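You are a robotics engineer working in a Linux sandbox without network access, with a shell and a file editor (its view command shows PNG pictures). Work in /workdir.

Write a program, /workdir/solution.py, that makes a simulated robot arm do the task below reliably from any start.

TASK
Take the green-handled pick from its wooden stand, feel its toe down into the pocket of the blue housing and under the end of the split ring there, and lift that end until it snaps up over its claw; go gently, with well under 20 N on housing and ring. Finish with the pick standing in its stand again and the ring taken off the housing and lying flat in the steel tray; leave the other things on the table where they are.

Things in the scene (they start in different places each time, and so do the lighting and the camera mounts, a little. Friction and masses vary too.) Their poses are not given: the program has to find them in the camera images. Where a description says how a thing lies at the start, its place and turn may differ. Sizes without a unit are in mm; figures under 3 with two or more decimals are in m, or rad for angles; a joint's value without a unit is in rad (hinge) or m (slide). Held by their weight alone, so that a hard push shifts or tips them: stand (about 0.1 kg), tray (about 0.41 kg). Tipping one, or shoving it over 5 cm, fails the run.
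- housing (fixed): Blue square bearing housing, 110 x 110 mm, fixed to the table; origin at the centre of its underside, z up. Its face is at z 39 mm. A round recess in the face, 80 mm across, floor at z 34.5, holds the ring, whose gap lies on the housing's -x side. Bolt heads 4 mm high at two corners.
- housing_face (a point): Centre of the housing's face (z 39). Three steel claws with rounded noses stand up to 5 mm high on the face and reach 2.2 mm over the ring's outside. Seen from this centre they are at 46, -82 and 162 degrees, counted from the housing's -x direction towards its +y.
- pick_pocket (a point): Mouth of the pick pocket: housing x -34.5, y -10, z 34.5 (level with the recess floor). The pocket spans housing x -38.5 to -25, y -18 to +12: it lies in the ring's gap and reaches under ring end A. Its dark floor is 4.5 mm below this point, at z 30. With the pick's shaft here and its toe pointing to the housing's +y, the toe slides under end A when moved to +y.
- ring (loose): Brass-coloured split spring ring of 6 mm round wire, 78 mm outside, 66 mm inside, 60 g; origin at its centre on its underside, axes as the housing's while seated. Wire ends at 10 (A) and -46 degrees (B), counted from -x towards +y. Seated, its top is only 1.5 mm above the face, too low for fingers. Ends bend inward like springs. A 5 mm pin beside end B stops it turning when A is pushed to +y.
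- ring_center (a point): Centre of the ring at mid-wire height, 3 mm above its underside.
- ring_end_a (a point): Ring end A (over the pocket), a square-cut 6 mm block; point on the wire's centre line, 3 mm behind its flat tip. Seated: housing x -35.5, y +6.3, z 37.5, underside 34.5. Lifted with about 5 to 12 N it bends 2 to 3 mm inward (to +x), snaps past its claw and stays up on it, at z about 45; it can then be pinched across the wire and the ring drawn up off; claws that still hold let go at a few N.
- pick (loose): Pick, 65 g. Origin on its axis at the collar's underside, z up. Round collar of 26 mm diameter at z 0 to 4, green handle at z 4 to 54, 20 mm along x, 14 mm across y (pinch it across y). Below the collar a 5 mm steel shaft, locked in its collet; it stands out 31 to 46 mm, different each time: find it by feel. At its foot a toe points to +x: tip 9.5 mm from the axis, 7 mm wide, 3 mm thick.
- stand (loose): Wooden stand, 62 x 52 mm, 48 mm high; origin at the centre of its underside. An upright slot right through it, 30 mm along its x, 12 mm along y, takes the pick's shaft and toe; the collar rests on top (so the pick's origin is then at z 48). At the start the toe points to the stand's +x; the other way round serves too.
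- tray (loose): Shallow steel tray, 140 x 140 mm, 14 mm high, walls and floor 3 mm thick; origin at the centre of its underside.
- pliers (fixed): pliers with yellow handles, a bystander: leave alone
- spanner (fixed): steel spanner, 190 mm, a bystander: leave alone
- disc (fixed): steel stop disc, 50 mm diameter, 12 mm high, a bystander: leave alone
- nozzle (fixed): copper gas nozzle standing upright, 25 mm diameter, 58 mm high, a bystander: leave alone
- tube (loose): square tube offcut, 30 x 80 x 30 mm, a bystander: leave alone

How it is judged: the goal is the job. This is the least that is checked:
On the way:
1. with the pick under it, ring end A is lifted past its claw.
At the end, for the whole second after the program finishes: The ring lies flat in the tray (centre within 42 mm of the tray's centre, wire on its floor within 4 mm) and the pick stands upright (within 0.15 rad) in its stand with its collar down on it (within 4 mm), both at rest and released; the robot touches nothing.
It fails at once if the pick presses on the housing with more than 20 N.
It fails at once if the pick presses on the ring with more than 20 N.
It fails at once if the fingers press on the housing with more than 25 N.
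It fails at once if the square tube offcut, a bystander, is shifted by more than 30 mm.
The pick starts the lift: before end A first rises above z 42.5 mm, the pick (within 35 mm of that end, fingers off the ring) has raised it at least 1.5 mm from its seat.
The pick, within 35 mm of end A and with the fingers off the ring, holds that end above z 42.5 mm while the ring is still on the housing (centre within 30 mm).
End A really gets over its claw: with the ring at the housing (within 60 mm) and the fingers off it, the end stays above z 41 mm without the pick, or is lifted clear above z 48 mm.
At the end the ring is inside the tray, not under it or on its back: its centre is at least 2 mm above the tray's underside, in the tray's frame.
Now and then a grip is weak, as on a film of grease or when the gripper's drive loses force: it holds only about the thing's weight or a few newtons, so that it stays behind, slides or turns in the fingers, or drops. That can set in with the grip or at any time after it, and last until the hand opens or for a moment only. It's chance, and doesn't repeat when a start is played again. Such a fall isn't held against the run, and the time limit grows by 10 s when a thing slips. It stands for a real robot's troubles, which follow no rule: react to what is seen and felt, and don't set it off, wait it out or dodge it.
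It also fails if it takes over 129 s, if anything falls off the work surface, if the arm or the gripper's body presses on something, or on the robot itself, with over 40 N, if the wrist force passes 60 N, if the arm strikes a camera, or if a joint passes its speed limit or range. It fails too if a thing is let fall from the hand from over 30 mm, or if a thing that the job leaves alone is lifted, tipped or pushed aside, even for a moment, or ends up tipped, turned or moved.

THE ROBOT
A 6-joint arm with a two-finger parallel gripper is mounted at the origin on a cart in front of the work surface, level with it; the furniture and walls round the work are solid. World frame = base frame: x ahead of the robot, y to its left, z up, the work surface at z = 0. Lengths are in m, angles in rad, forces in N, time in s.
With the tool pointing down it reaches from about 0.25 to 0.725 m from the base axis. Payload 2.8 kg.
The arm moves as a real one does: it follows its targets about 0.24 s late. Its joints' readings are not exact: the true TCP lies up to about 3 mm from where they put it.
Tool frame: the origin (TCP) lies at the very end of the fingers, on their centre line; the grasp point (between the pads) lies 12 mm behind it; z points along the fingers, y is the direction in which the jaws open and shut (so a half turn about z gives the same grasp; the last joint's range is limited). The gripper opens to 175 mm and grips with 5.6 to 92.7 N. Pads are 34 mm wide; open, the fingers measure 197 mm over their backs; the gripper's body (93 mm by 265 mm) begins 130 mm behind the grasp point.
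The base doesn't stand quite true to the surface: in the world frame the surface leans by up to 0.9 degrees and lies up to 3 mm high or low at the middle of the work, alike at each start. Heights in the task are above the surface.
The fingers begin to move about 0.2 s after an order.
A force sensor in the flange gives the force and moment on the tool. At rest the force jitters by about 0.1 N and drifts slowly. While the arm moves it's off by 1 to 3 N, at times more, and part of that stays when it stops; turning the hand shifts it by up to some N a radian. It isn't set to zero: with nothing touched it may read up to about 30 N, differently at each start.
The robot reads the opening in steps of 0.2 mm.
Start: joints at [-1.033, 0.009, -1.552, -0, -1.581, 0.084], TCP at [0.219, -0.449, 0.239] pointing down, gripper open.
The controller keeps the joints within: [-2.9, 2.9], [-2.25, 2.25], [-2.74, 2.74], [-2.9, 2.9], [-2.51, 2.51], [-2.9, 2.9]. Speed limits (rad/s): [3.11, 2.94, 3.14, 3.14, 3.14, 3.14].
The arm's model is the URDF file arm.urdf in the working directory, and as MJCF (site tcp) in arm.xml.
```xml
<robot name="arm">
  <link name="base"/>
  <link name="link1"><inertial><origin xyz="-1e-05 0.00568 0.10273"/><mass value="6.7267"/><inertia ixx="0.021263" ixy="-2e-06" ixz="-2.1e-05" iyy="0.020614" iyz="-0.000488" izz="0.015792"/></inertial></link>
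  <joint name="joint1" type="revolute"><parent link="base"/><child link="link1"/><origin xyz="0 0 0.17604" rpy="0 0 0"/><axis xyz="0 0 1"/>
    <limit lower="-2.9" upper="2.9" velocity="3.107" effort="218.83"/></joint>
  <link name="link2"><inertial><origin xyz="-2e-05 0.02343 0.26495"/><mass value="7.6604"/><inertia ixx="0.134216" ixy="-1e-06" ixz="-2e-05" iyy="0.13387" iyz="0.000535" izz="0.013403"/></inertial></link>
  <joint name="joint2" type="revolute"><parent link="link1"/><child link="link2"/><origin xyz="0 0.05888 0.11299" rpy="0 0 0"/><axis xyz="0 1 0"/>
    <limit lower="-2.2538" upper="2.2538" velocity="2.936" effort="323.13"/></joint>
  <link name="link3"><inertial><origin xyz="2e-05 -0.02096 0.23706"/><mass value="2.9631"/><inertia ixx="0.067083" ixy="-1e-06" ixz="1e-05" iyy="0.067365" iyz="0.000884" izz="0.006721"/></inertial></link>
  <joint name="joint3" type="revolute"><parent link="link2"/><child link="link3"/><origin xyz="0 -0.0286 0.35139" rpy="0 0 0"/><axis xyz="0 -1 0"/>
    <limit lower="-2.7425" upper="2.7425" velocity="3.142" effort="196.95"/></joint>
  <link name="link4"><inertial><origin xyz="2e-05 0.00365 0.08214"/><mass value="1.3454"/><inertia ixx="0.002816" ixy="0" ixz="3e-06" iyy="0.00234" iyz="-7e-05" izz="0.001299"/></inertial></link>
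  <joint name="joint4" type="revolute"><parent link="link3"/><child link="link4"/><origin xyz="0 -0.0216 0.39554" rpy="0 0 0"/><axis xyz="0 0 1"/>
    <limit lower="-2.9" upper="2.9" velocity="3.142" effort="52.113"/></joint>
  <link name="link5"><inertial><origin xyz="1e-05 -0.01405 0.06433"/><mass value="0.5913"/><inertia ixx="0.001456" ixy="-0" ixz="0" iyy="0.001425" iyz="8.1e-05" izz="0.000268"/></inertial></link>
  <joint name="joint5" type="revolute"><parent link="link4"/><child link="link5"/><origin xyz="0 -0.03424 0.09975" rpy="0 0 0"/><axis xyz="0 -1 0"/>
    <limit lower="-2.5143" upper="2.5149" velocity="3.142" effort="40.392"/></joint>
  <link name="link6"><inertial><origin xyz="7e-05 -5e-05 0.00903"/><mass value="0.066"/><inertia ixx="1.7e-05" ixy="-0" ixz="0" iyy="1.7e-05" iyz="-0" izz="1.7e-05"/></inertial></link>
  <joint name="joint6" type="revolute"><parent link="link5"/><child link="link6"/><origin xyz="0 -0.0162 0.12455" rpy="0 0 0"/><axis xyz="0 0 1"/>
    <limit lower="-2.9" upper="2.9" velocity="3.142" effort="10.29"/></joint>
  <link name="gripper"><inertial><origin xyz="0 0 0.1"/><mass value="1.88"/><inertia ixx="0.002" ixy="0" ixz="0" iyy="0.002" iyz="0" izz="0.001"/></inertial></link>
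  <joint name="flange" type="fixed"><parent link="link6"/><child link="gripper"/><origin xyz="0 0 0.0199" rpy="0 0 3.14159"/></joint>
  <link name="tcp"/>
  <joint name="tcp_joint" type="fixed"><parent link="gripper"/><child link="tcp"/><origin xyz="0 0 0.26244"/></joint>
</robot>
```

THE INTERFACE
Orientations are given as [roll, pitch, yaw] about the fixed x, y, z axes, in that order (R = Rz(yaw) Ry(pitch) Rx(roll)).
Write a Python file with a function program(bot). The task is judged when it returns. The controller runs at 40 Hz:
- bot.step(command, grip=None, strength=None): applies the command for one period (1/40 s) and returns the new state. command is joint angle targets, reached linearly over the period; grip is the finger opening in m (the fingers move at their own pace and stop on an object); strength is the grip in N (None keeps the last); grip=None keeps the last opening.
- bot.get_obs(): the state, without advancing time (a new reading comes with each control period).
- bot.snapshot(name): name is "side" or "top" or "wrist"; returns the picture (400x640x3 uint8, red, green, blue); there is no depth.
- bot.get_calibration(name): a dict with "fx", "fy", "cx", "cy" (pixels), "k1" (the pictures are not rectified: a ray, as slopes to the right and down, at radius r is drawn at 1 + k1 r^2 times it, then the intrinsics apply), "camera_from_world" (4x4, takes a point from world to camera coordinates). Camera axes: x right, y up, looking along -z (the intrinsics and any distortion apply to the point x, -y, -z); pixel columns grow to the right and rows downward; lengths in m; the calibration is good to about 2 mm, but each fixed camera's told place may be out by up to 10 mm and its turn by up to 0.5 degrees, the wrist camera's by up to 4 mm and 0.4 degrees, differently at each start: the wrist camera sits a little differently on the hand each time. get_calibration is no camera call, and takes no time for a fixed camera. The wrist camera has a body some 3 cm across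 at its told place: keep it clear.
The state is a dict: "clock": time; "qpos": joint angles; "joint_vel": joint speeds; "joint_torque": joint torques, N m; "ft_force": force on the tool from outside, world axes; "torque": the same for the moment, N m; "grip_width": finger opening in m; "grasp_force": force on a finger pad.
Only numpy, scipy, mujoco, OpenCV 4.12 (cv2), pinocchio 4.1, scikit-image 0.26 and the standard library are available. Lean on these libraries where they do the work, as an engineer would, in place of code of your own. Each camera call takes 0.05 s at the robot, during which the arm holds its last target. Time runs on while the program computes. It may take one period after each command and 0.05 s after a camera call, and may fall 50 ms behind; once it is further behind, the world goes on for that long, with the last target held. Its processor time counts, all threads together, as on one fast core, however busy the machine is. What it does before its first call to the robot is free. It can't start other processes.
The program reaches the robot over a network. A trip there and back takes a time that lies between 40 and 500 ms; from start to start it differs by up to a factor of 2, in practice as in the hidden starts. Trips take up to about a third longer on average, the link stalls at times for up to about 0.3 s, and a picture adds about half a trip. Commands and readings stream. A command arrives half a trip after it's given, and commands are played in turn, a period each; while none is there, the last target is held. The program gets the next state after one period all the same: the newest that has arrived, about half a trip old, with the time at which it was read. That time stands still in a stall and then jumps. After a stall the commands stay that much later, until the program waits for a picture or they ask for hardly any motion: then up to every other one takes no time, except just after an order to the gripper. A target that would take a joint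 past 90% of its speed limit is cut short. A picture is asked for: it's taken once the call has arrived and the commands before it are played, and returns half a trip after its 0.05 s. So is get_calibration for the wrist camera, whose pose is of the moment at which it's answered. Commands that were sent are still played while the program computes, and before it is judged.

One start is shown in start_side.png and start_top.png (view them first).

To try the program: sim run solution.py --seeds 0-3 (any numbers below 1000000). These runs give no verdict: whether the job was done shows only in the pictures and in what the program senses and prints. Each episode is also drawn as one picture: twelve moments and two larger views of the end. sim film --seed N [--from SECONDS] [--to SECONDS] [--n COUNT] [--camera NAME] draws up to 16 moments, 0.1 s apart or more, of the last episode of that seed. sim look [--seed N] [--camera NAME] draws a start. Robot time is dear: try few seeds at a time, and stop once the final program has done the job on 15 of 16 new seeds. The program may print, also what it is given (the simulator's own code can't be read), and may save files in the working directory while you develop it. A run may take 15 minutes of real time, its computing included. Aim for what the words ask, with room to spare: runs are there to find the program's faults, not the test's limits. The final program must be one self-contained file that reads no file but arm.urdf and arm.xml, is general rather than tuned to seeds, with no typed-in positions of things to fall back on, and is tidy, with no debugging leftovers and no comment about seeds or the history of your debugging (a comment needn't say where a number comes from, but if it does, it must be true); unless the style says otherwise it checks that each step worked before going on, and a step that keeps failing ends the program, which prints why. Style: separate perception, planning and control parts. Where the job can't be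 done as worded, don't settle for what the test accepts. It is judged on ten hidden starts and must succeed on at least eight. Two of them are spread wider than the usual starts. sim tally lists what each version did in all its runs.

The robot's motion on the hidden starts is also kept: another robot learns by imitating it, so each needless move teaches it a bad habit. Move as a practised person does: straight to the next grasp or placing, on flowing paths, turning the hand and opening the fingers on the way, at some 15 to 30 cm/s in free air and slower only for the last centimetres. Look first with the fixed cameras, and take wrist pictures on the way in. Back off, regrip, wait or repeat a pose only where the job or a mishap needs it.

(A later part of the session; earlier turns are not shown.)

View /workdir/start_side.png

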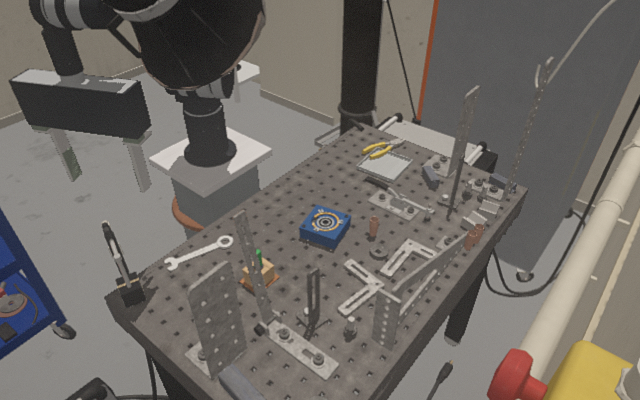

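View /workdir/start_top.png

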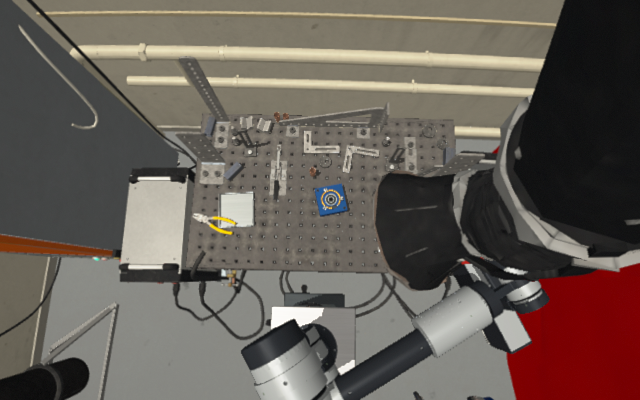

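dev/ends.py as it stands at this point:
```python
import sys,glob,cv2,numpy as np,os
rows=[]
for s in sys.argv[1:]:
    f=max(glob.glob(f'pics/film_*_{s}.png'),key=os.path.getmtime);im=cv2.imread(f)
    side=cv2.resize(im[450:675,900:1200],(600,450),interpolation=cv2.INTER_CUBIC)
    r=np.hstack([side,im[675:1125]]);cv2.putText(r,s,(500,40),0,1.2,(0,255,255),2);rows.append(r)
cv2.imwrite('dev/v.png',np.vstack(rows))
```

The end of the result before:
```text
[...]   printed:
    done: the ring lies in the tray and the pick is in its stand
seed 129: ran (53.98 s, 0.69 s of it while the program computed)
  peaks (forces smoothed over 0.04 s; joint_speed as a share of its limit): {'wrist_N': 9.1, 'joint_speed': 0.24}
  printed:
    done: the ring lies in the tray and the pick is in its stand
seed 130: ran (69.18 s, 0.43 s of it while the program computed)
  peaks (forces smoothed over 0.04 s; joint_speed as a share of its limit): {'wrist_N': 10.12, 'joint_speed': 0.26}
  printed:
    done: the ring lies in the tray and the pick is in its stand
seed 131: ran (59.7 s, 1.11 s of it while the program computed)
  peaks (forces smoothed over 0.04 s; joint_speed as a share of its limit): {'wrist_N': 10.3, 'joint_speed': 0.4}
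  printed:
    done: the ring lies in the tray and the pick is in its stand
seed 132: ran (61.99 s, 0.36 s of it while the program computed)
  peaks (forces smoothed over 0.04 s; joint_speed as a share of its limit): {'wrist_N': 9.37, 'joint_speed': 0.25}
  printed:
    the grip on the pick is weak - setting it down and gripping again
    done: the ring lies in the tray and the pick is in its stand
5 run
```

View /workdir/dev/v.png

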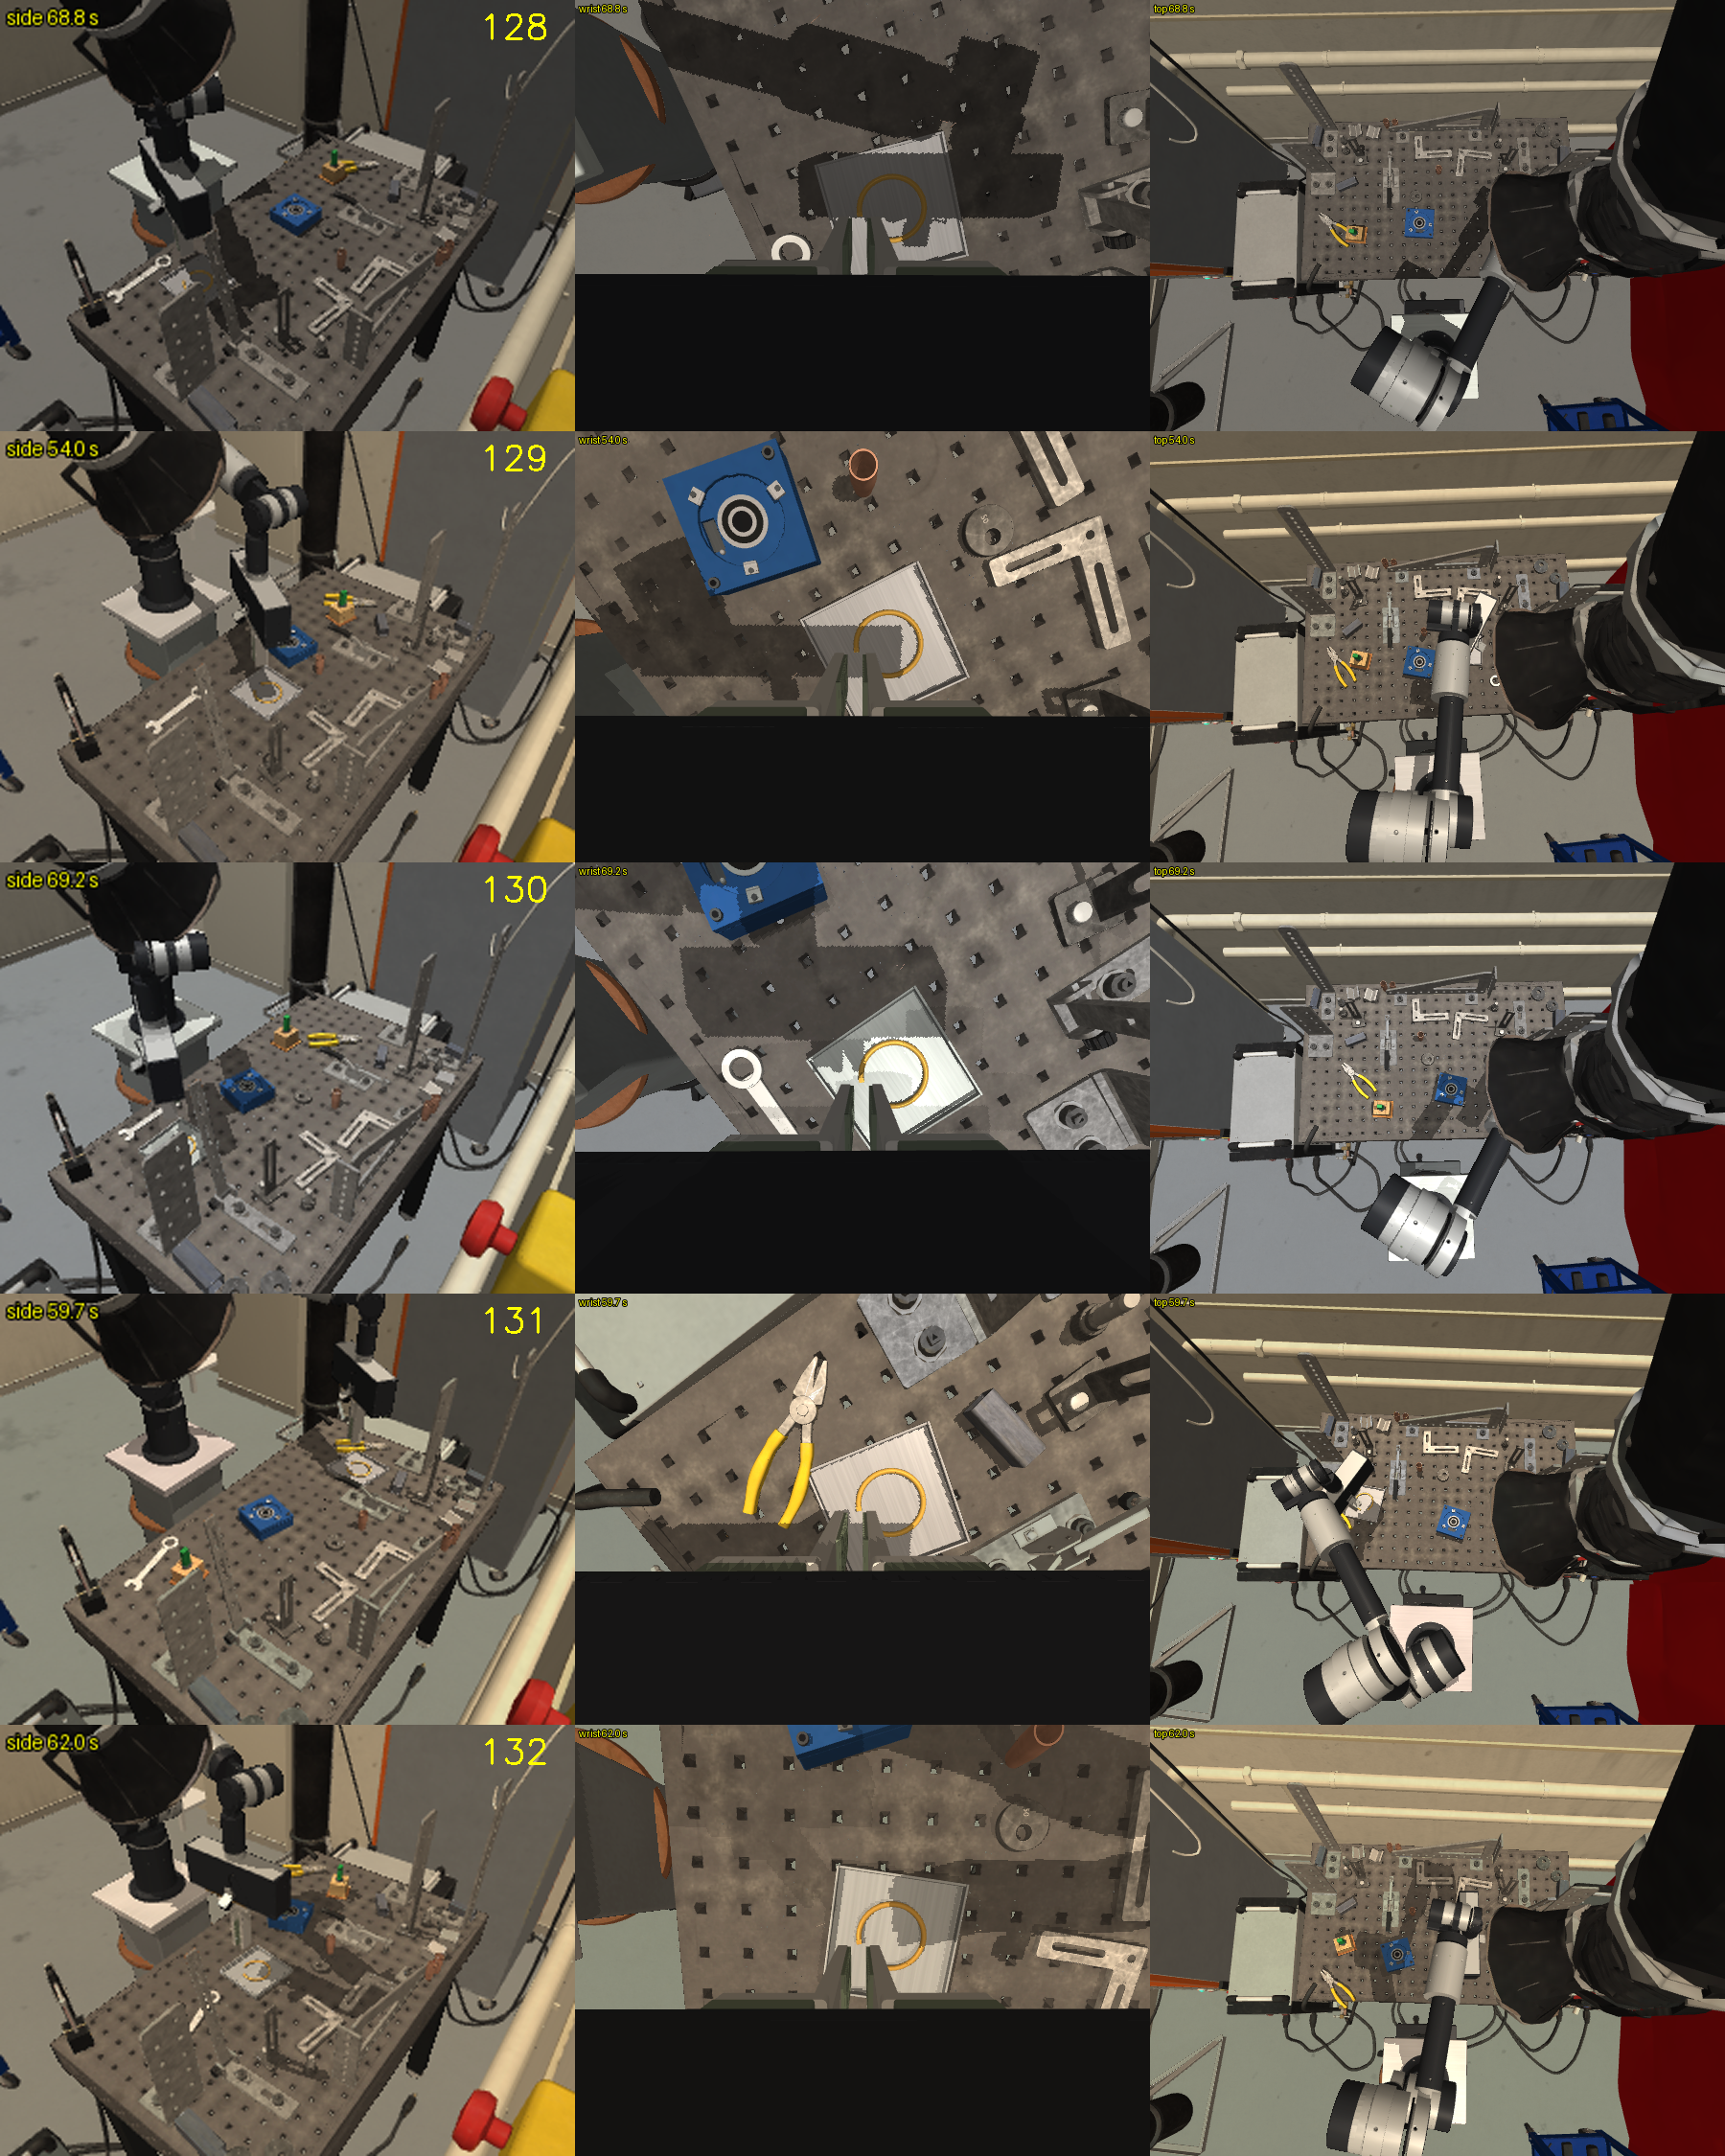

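```bash
cd /workdir; sim run solution.py --seeds 133-136 | grep -v drawn; python dev/ends.py 133 134 135 136
```

View /workdir/dev/v.png

```text
seed 133: ran (65.52 s, 0.53 s of it while the program computed)
  peaks (forces smoothed over 0.04 s; joint_speed as a share of its limit): {'wrist_N': 10.02, 'joint_speed': 0.34}
  printed:
    done: the ring lies in the tray and the pick is in its stand
seed 134: ran (56.26 s, 0.96 s of it while the program computed)
  peaks (forces smoothed over 0.04 s; joint_speed as a share of its limit): {'wrist_N': 9.75, 'joint_speed': 0.35}
  printed:
    done: the ring lies in the tray and the pick is in its stand
seed 135: ran (61.48 s, 0.94 s of it while the program computed)
  peaks (forces smoothed over 0.04 s; joint_speed as a share of its limit): {'wrist_N': 9.69, 'joint_speed': 0.39}
  printed:
    done: the ring lies in the tray and the pick is in its stand
seed 136: ran (66.83 s, 0.87 s of it while the program computed)
  peaks (forces smoothed over 0.04 s; joint_speed as a share of its limit): {'wrist_N': 10.12, 'joint_speed': 0.35}
  printed:
    the grip on the pick is weak - setting it down and gripping again
    done: the ring lies in the tray and the pick is in its stand
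4 run
```

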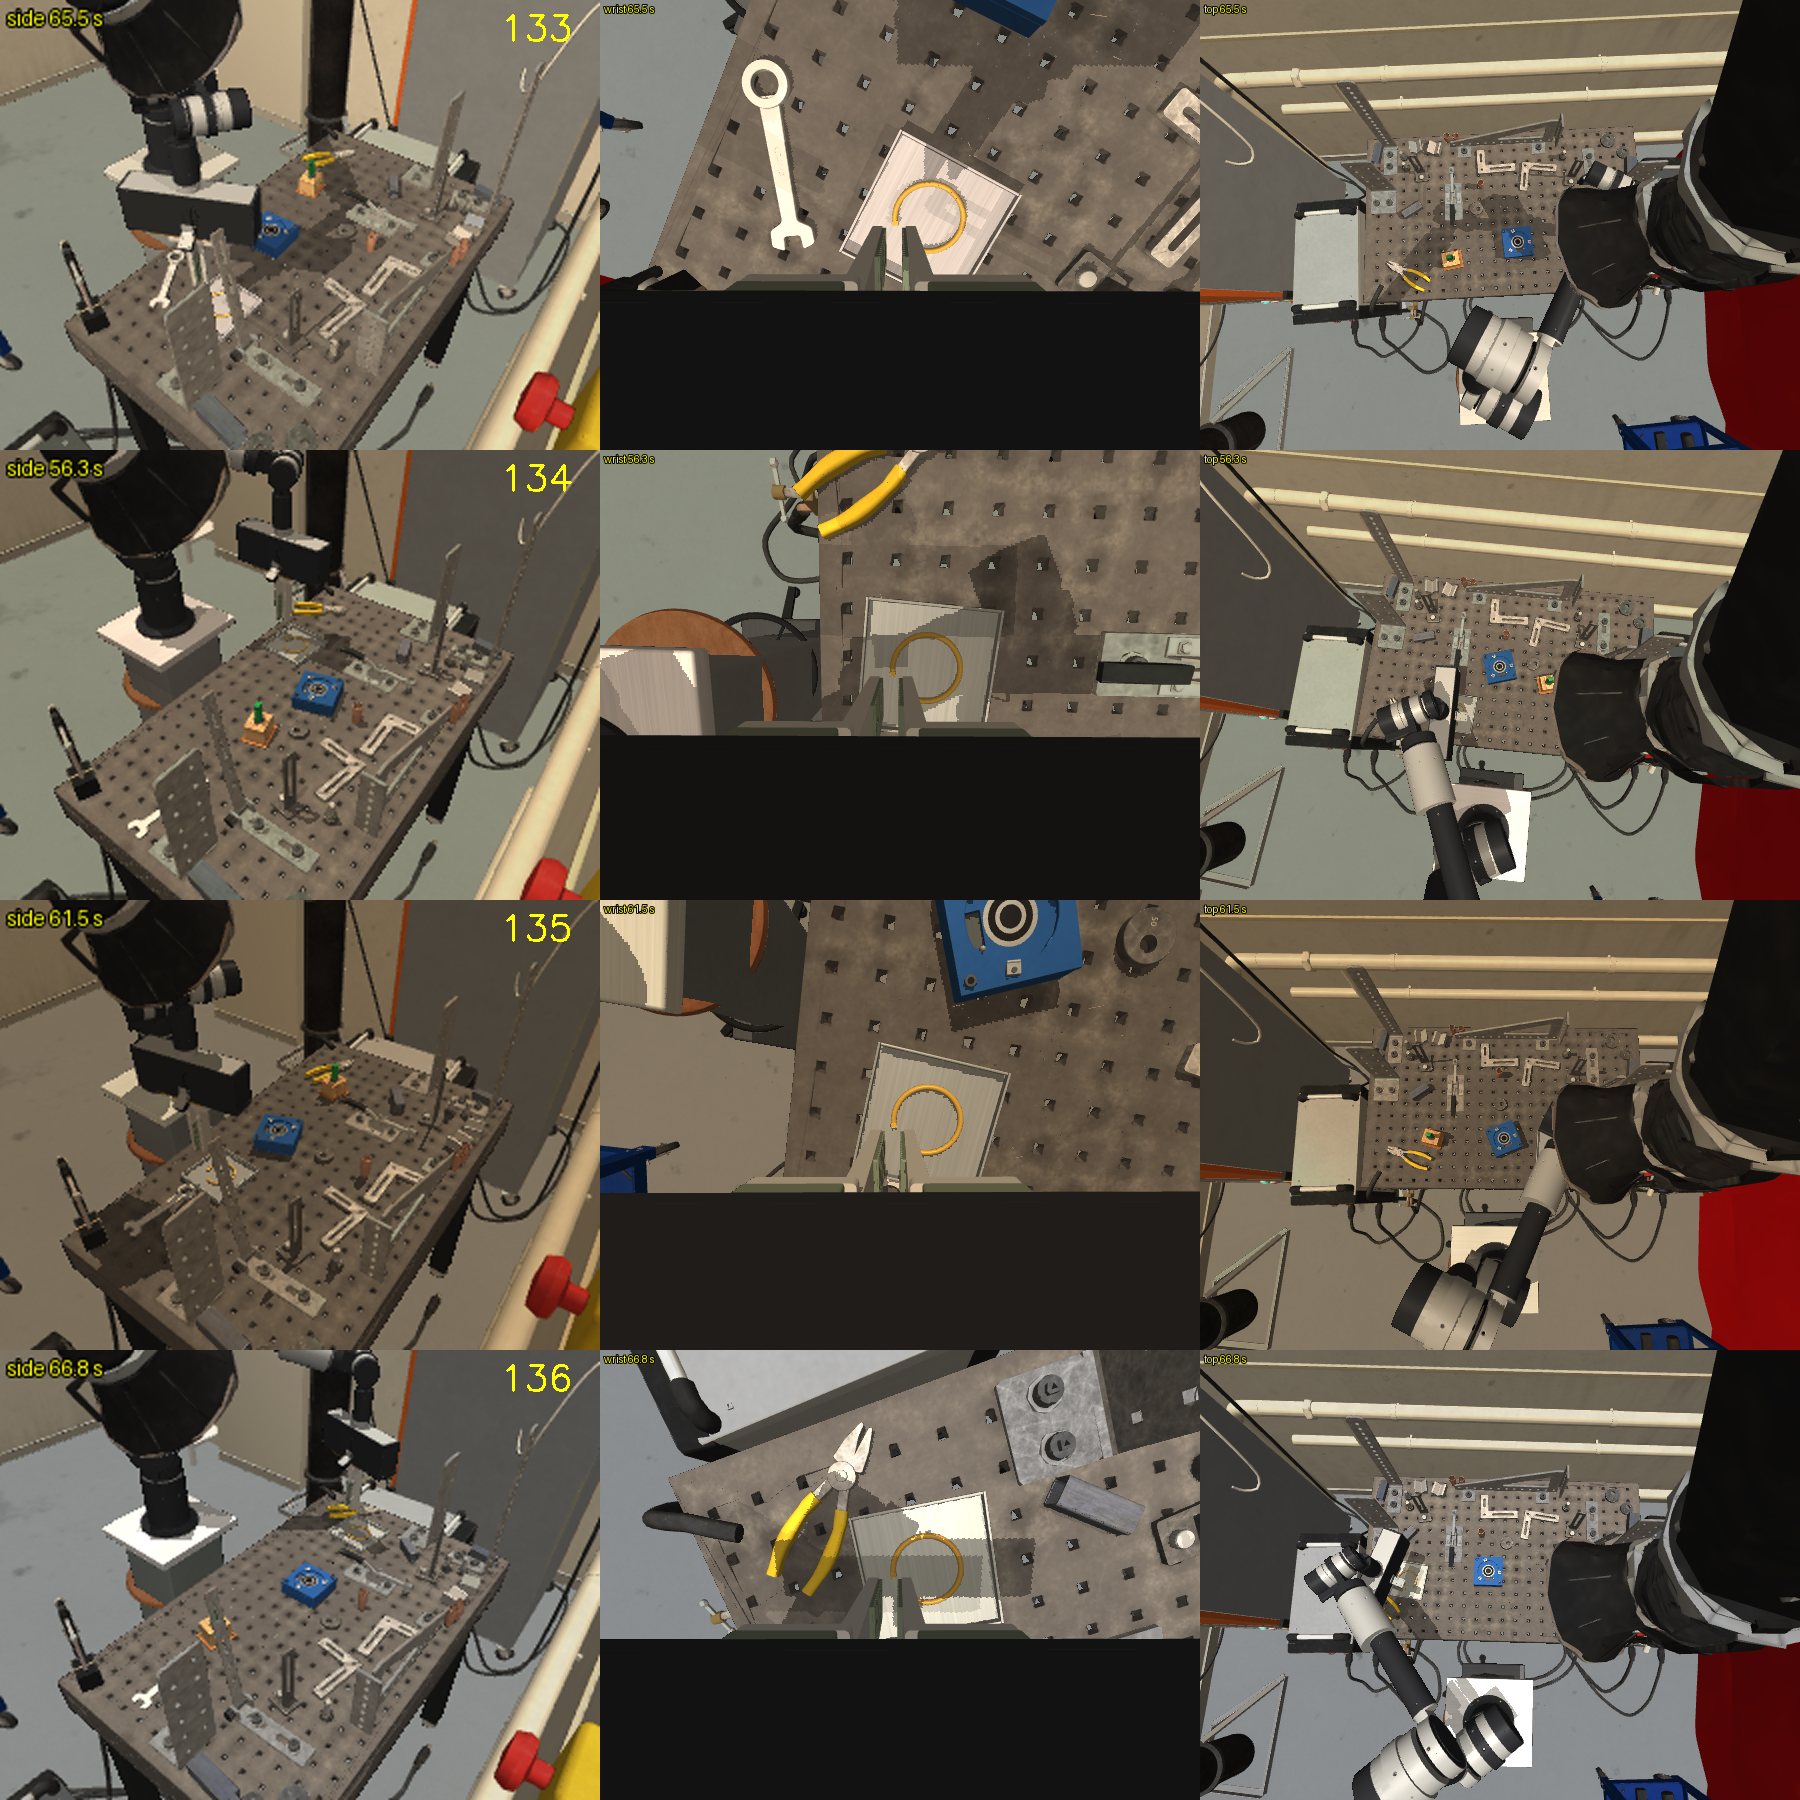

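```bash
cd /workdir; p=$(sim film --seed 136 --from 42 --to 50 --n 12 --camera wrist | awk '{print $2}'); cp $p dev/v3.png; sim run solution.py --seeds 137-140 | grep -v drawn; python dev/ends.py 137 138 139 140
```

View /workdir/dev/v3.png

View /workdir/dev/v.png

```text
seed 137: ran (67.45 s, 0.48 s of it while the program computed)
  peaks (forces smoothed over 0.04 s; joint_speed as a share of its limit): {'wrist_N': 9.85, 'joint_speed': 0.34}
  printed:
    done: the ring lies in the tray and the pick is in its stand
seed 138: ran (57.12 s, 0.69 s of it while the program computed)
  peaks (forces smoothed over 0.04 s; joint_speed as a share of its limit): {'wrist_N': 9.43, 'joint_speed': 0.34}
  printed:
    done: the ring lies in the tray and the pick is in its stand
seed 139: ran (65.46 s, 0.82 s of it while the program computed)
  peaks (forces smoothed over 0.04 s; joint_speed as a share of its limit): {'wrist_N': 9.44, 'joint_speed': 0.23}
  printed:
    done: the ring lies in the tray and the pick is in its stand
seed 140: ran (51.57 s, 0.62 s of it while the program computed)
  peaks (forces smoothed over 0.04 s; joint_speed as a share of its limit): {'wrist_N': 9.47, 'joint_speed': 0.39}
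  printed:
    done: the ring lies in the tray and the pick is in its stand
4 run
```

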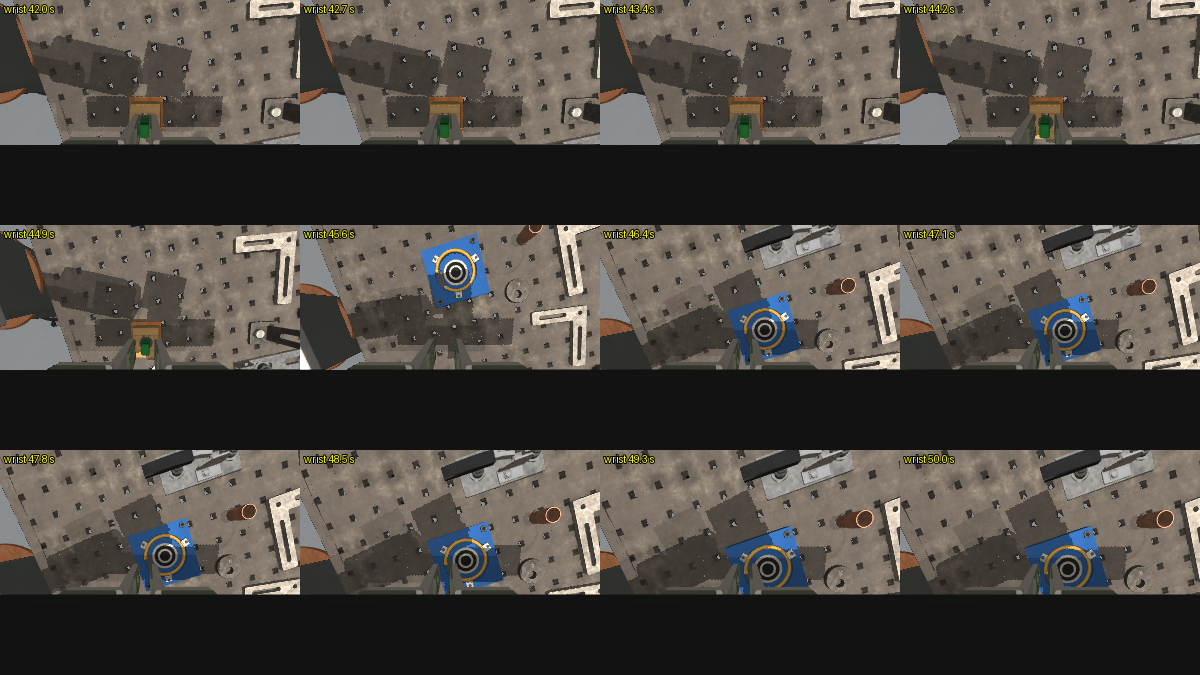

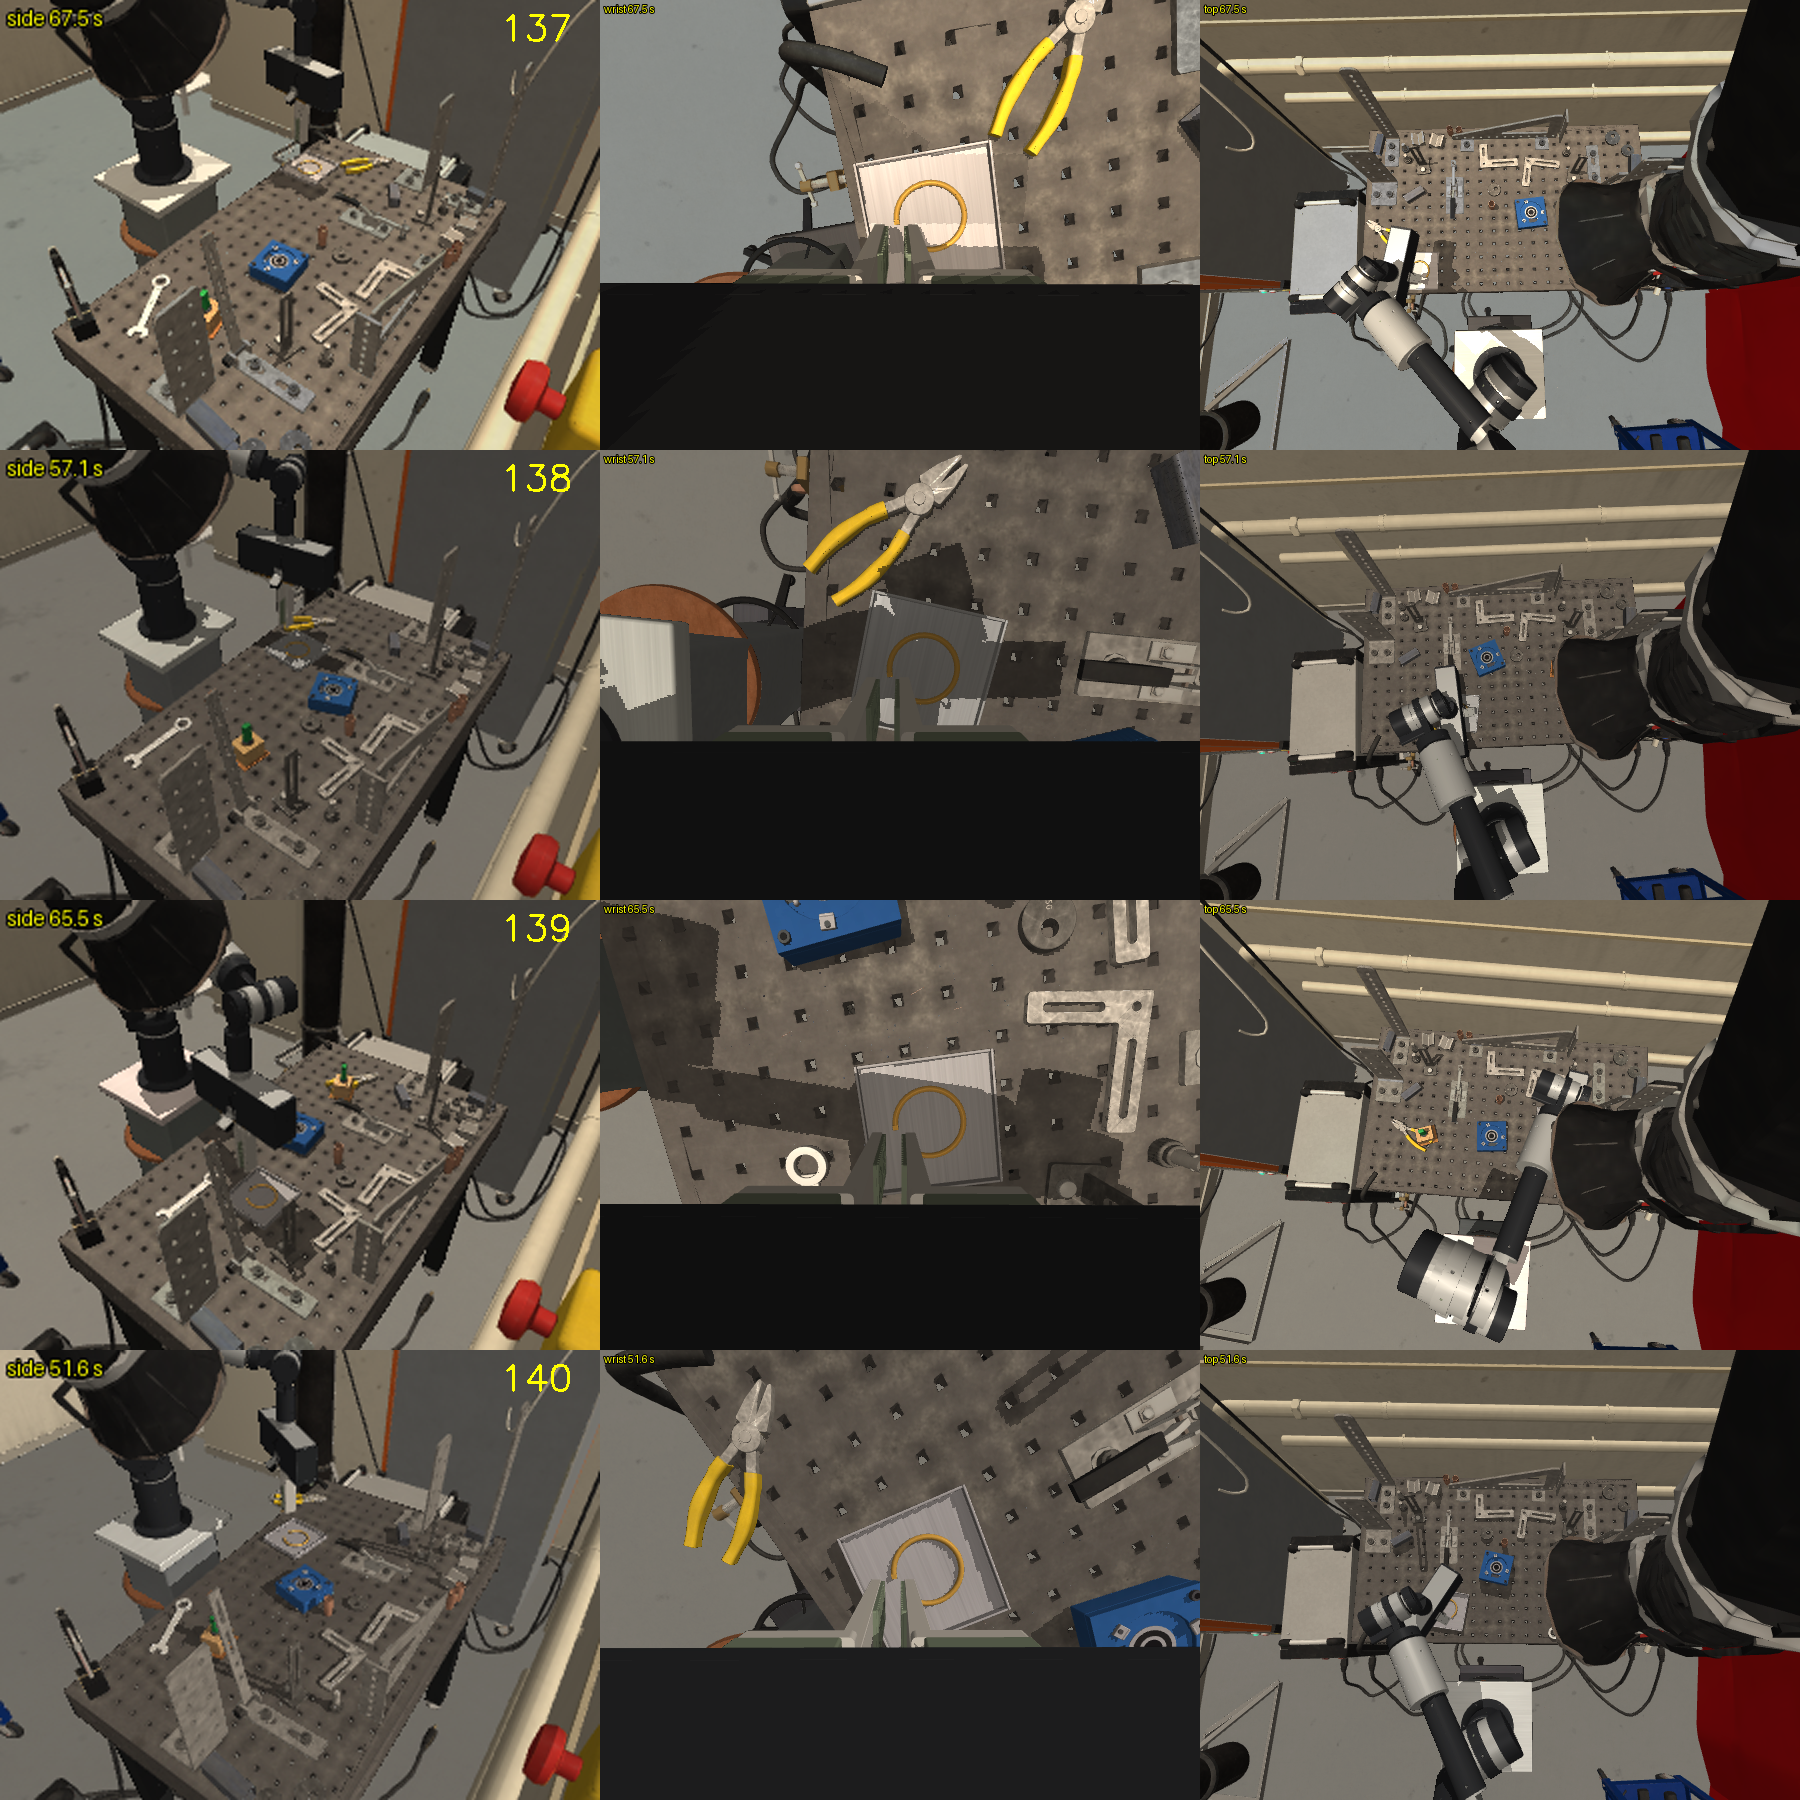

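```bash
cd /workdir; sim run solution.py --seeds 141-144 | grep -v drawn; python dev/ends.py 141 142 143 144
```

View /workdir/dev/v.png

```text
seed 141: ran (58.31 s, 0.31 s of it while the program computed)
  peaks (forces smoothed over 0.04 s; joint_speed as a share of its limit): {'wrist_N': 9.68, 'joint_speed': 0.37}
  printed:
    done: the ring lies in the tray and the pick is in its stand
seed 142: ran (64.31 s, 0.48 s of it while the program computed)
  peaks (forces smoothed over 0.04 s; joint_speed as a share of its limit): {'wrist_N': 10.19, 'joint_speed': 0.3}
  printed:
    done: the ring lies in the tray and the pick is in its stand
seed 143: ran (55.54 s, 0.47 s of it while the program computed)
  peaks (forces smoothed over 0.04 s; joint_speed as a share of its limit): {'wrist_N': 9.34, 'joint_speed': 0.23}
  printed:
    the grip on the pick is weak - setting it down and gripping again
    done: the ring lies in the tray and the pick is in its stand
seed 144: ran (65.03 s, 0.7 s of it while the program computed)
  peaks (forces smoothed over 0.04 s; joint_speed as a share of its limit): {'wrist_N': 10.18, 'joint_speed': 0.42}
  printed:
    done: the ring lies in the tray and the pick is in its stand
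4 run
```

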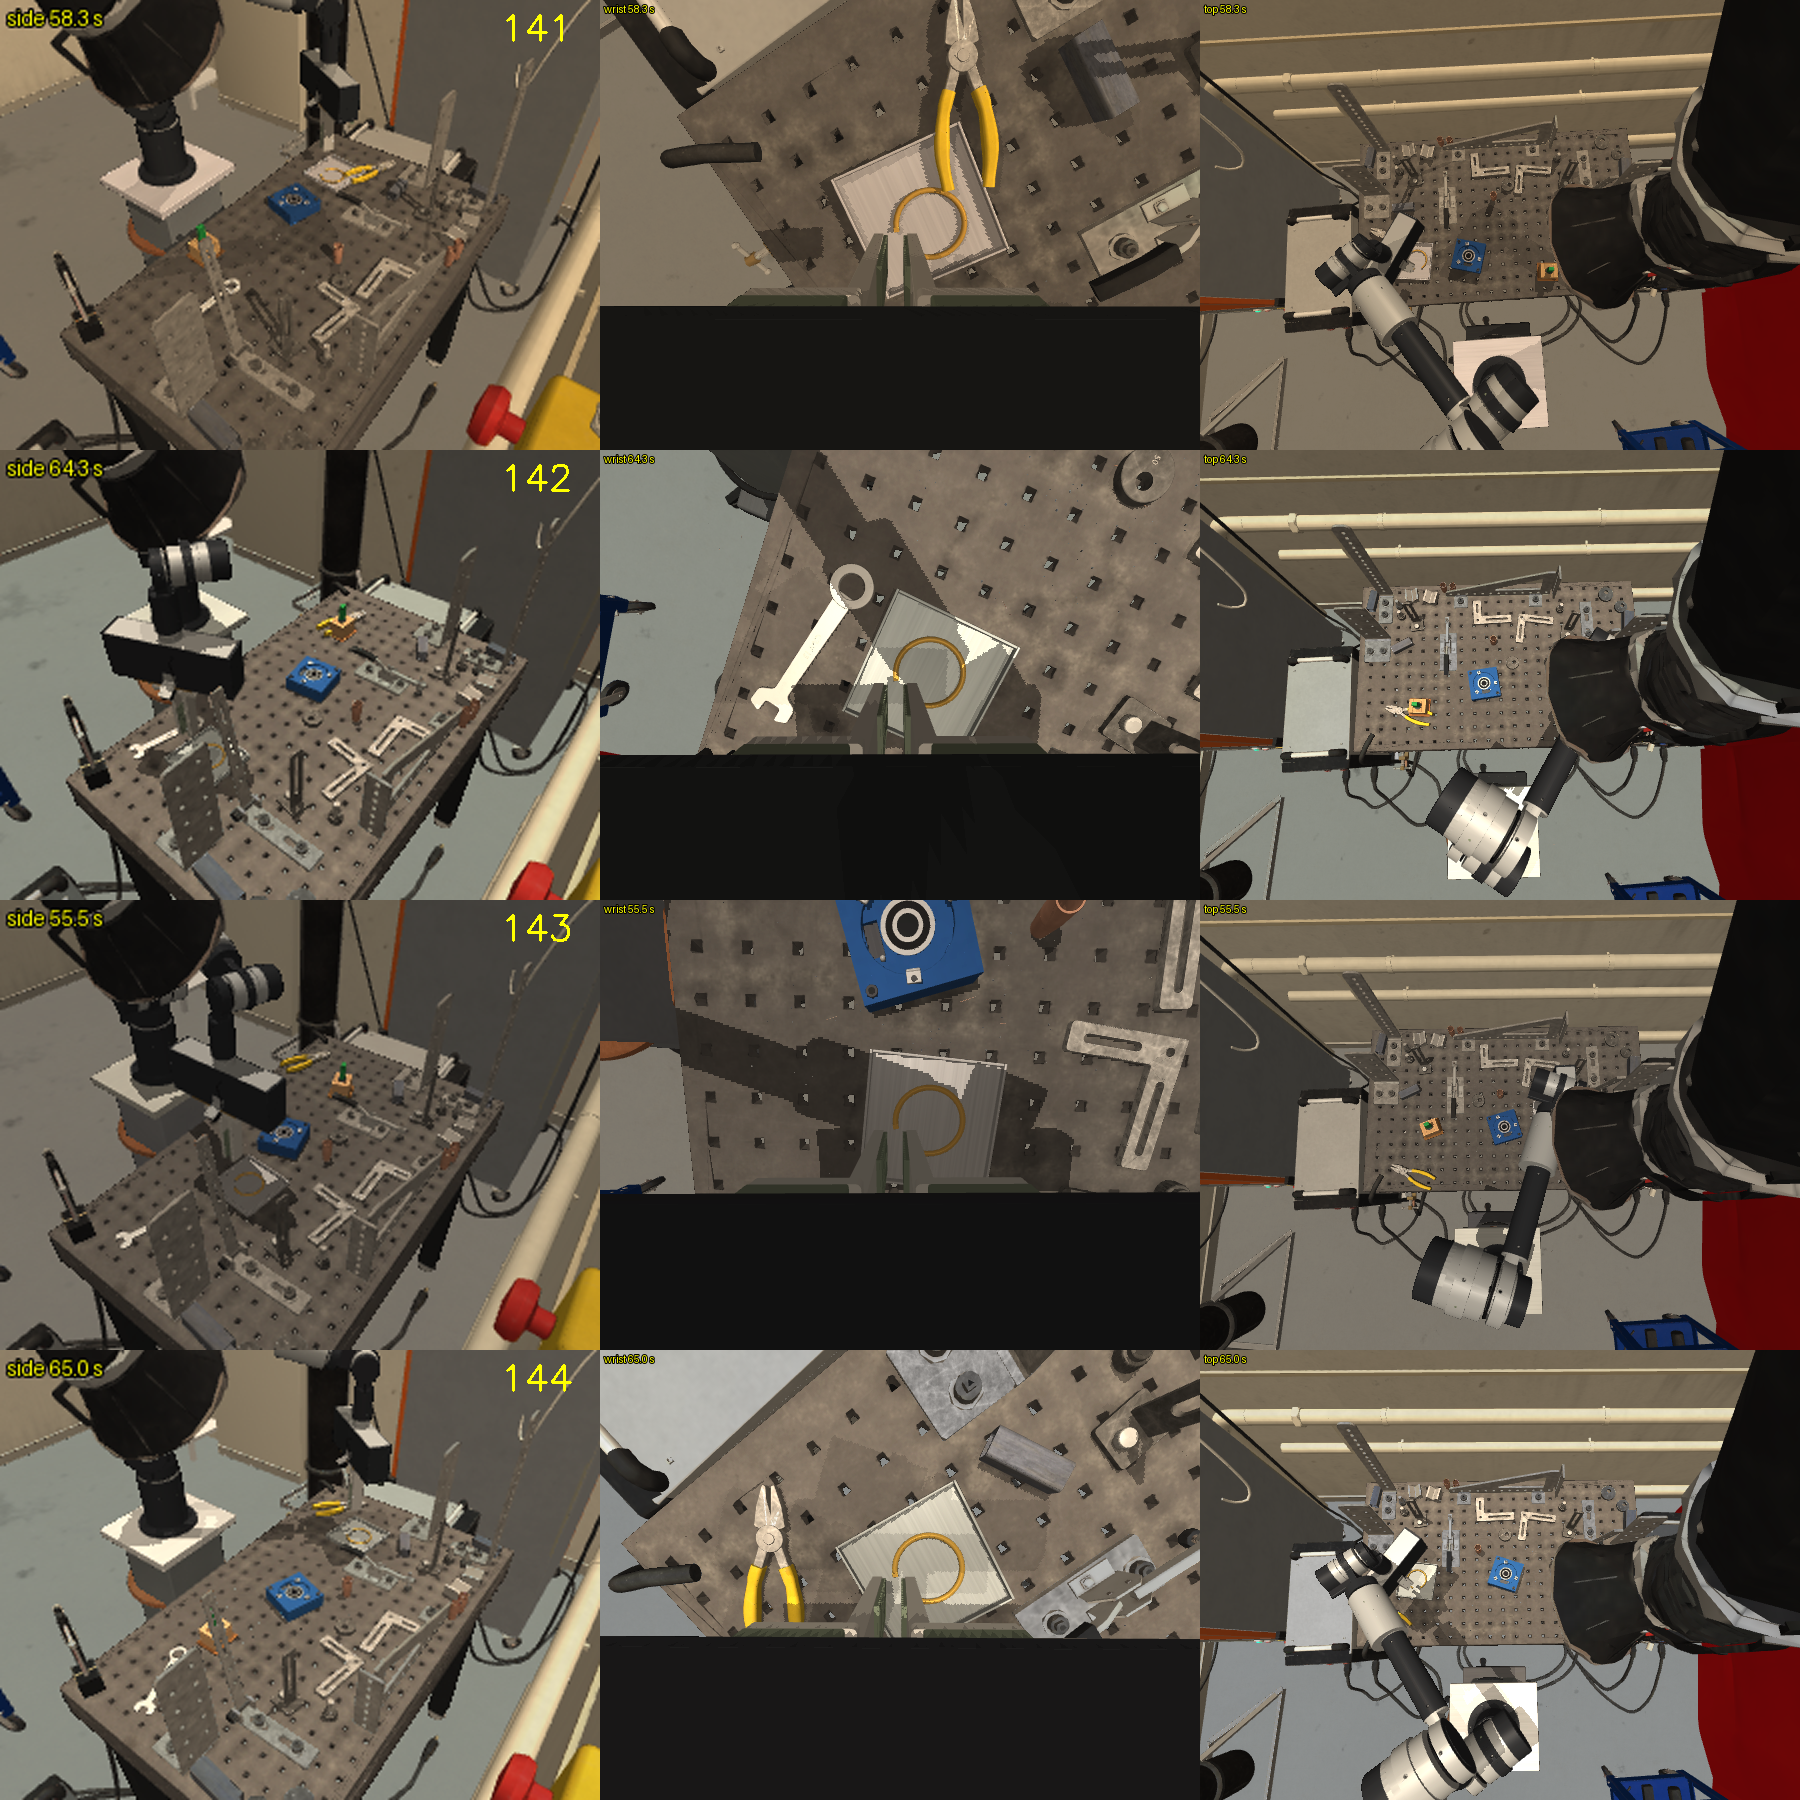

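```bash
cd /workdir; md5sum solution.py; grep -n -i -E "seed|mark\(|DEV|open\(|pickle" solution.py; sim tally | tail -45 | cut -c1-260
```

```text
7ba588fae2b95886a3c090e3c27505c3  solution.py
versions 1-17: 61 runs
version 18, dev/run.py: 2 runs, on seeds 33,73; peak wrist force 61 N, highest fall 0 mm, largest shift of a thing to be left alone 0 mm
version 19, dev/run.py: 2 runs, on seeds 40,73; peak wrist force 10 N, highest fall 0 mm, largest shift of a thing to be left alone 0 mm
version 20, dev/run.py: 1 runs, on seeds 5; peak wrist force 10 N, highest fall 0 mm, largest shift of a thing to be left alone 0 mm
version 21, solution.py: 4 runs, on seeds 100-103; peak wrist force 14 N, highest fall 0 mm, largest shift of a thing to be left alone 0 mm
version 22, solution.py: 2 runs, on seeds 102,230; peak wrist force 10 N, highest fall 0 mm, largest shift of a thing to be left alone 0 mm
version 23, dev/run.py: 1 runs, on seeds 200; peak wrist force 10 N, highest fall 12 mm, largest shift of a thing to be left alone 0 mm
version 24, solution.py: 12 runs, on seeds 104-111,113-116; peak wrist force 41 N, highest fall 1 mm, largest shift of a thing to be left alone 0 mm
version 25, dev/run.py: 2 runs, on seeds 114,116; peak wrist force 41 N, highest fall 0 mm, largest shift of a thing to be left alone 0 mm
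version 26, dev/run.py: 2 runs, on seeds 114,116; peak wrist force 11 N, highest fall 0 mm, largest shift of a thing to be left alone 0 mm
version 27, solution.py: 12 runs, on seeds 117-128; peak wrist force 11 N, highest fall 0 mm, largest shift of a thing to be left alone 0 mm
version 28, dev/run.py: 1 runs, on seeds 128; peak wrist force 10 N, highest fall 0 mm, largest shift of a thing to be left alone 0 mm
version 29, solution.py as it stands: 17 runs, on seeds 128-144; peak wrist force 11 N, highest fall 0 mm, largest shift of a thing to be left alone 0 mm
```

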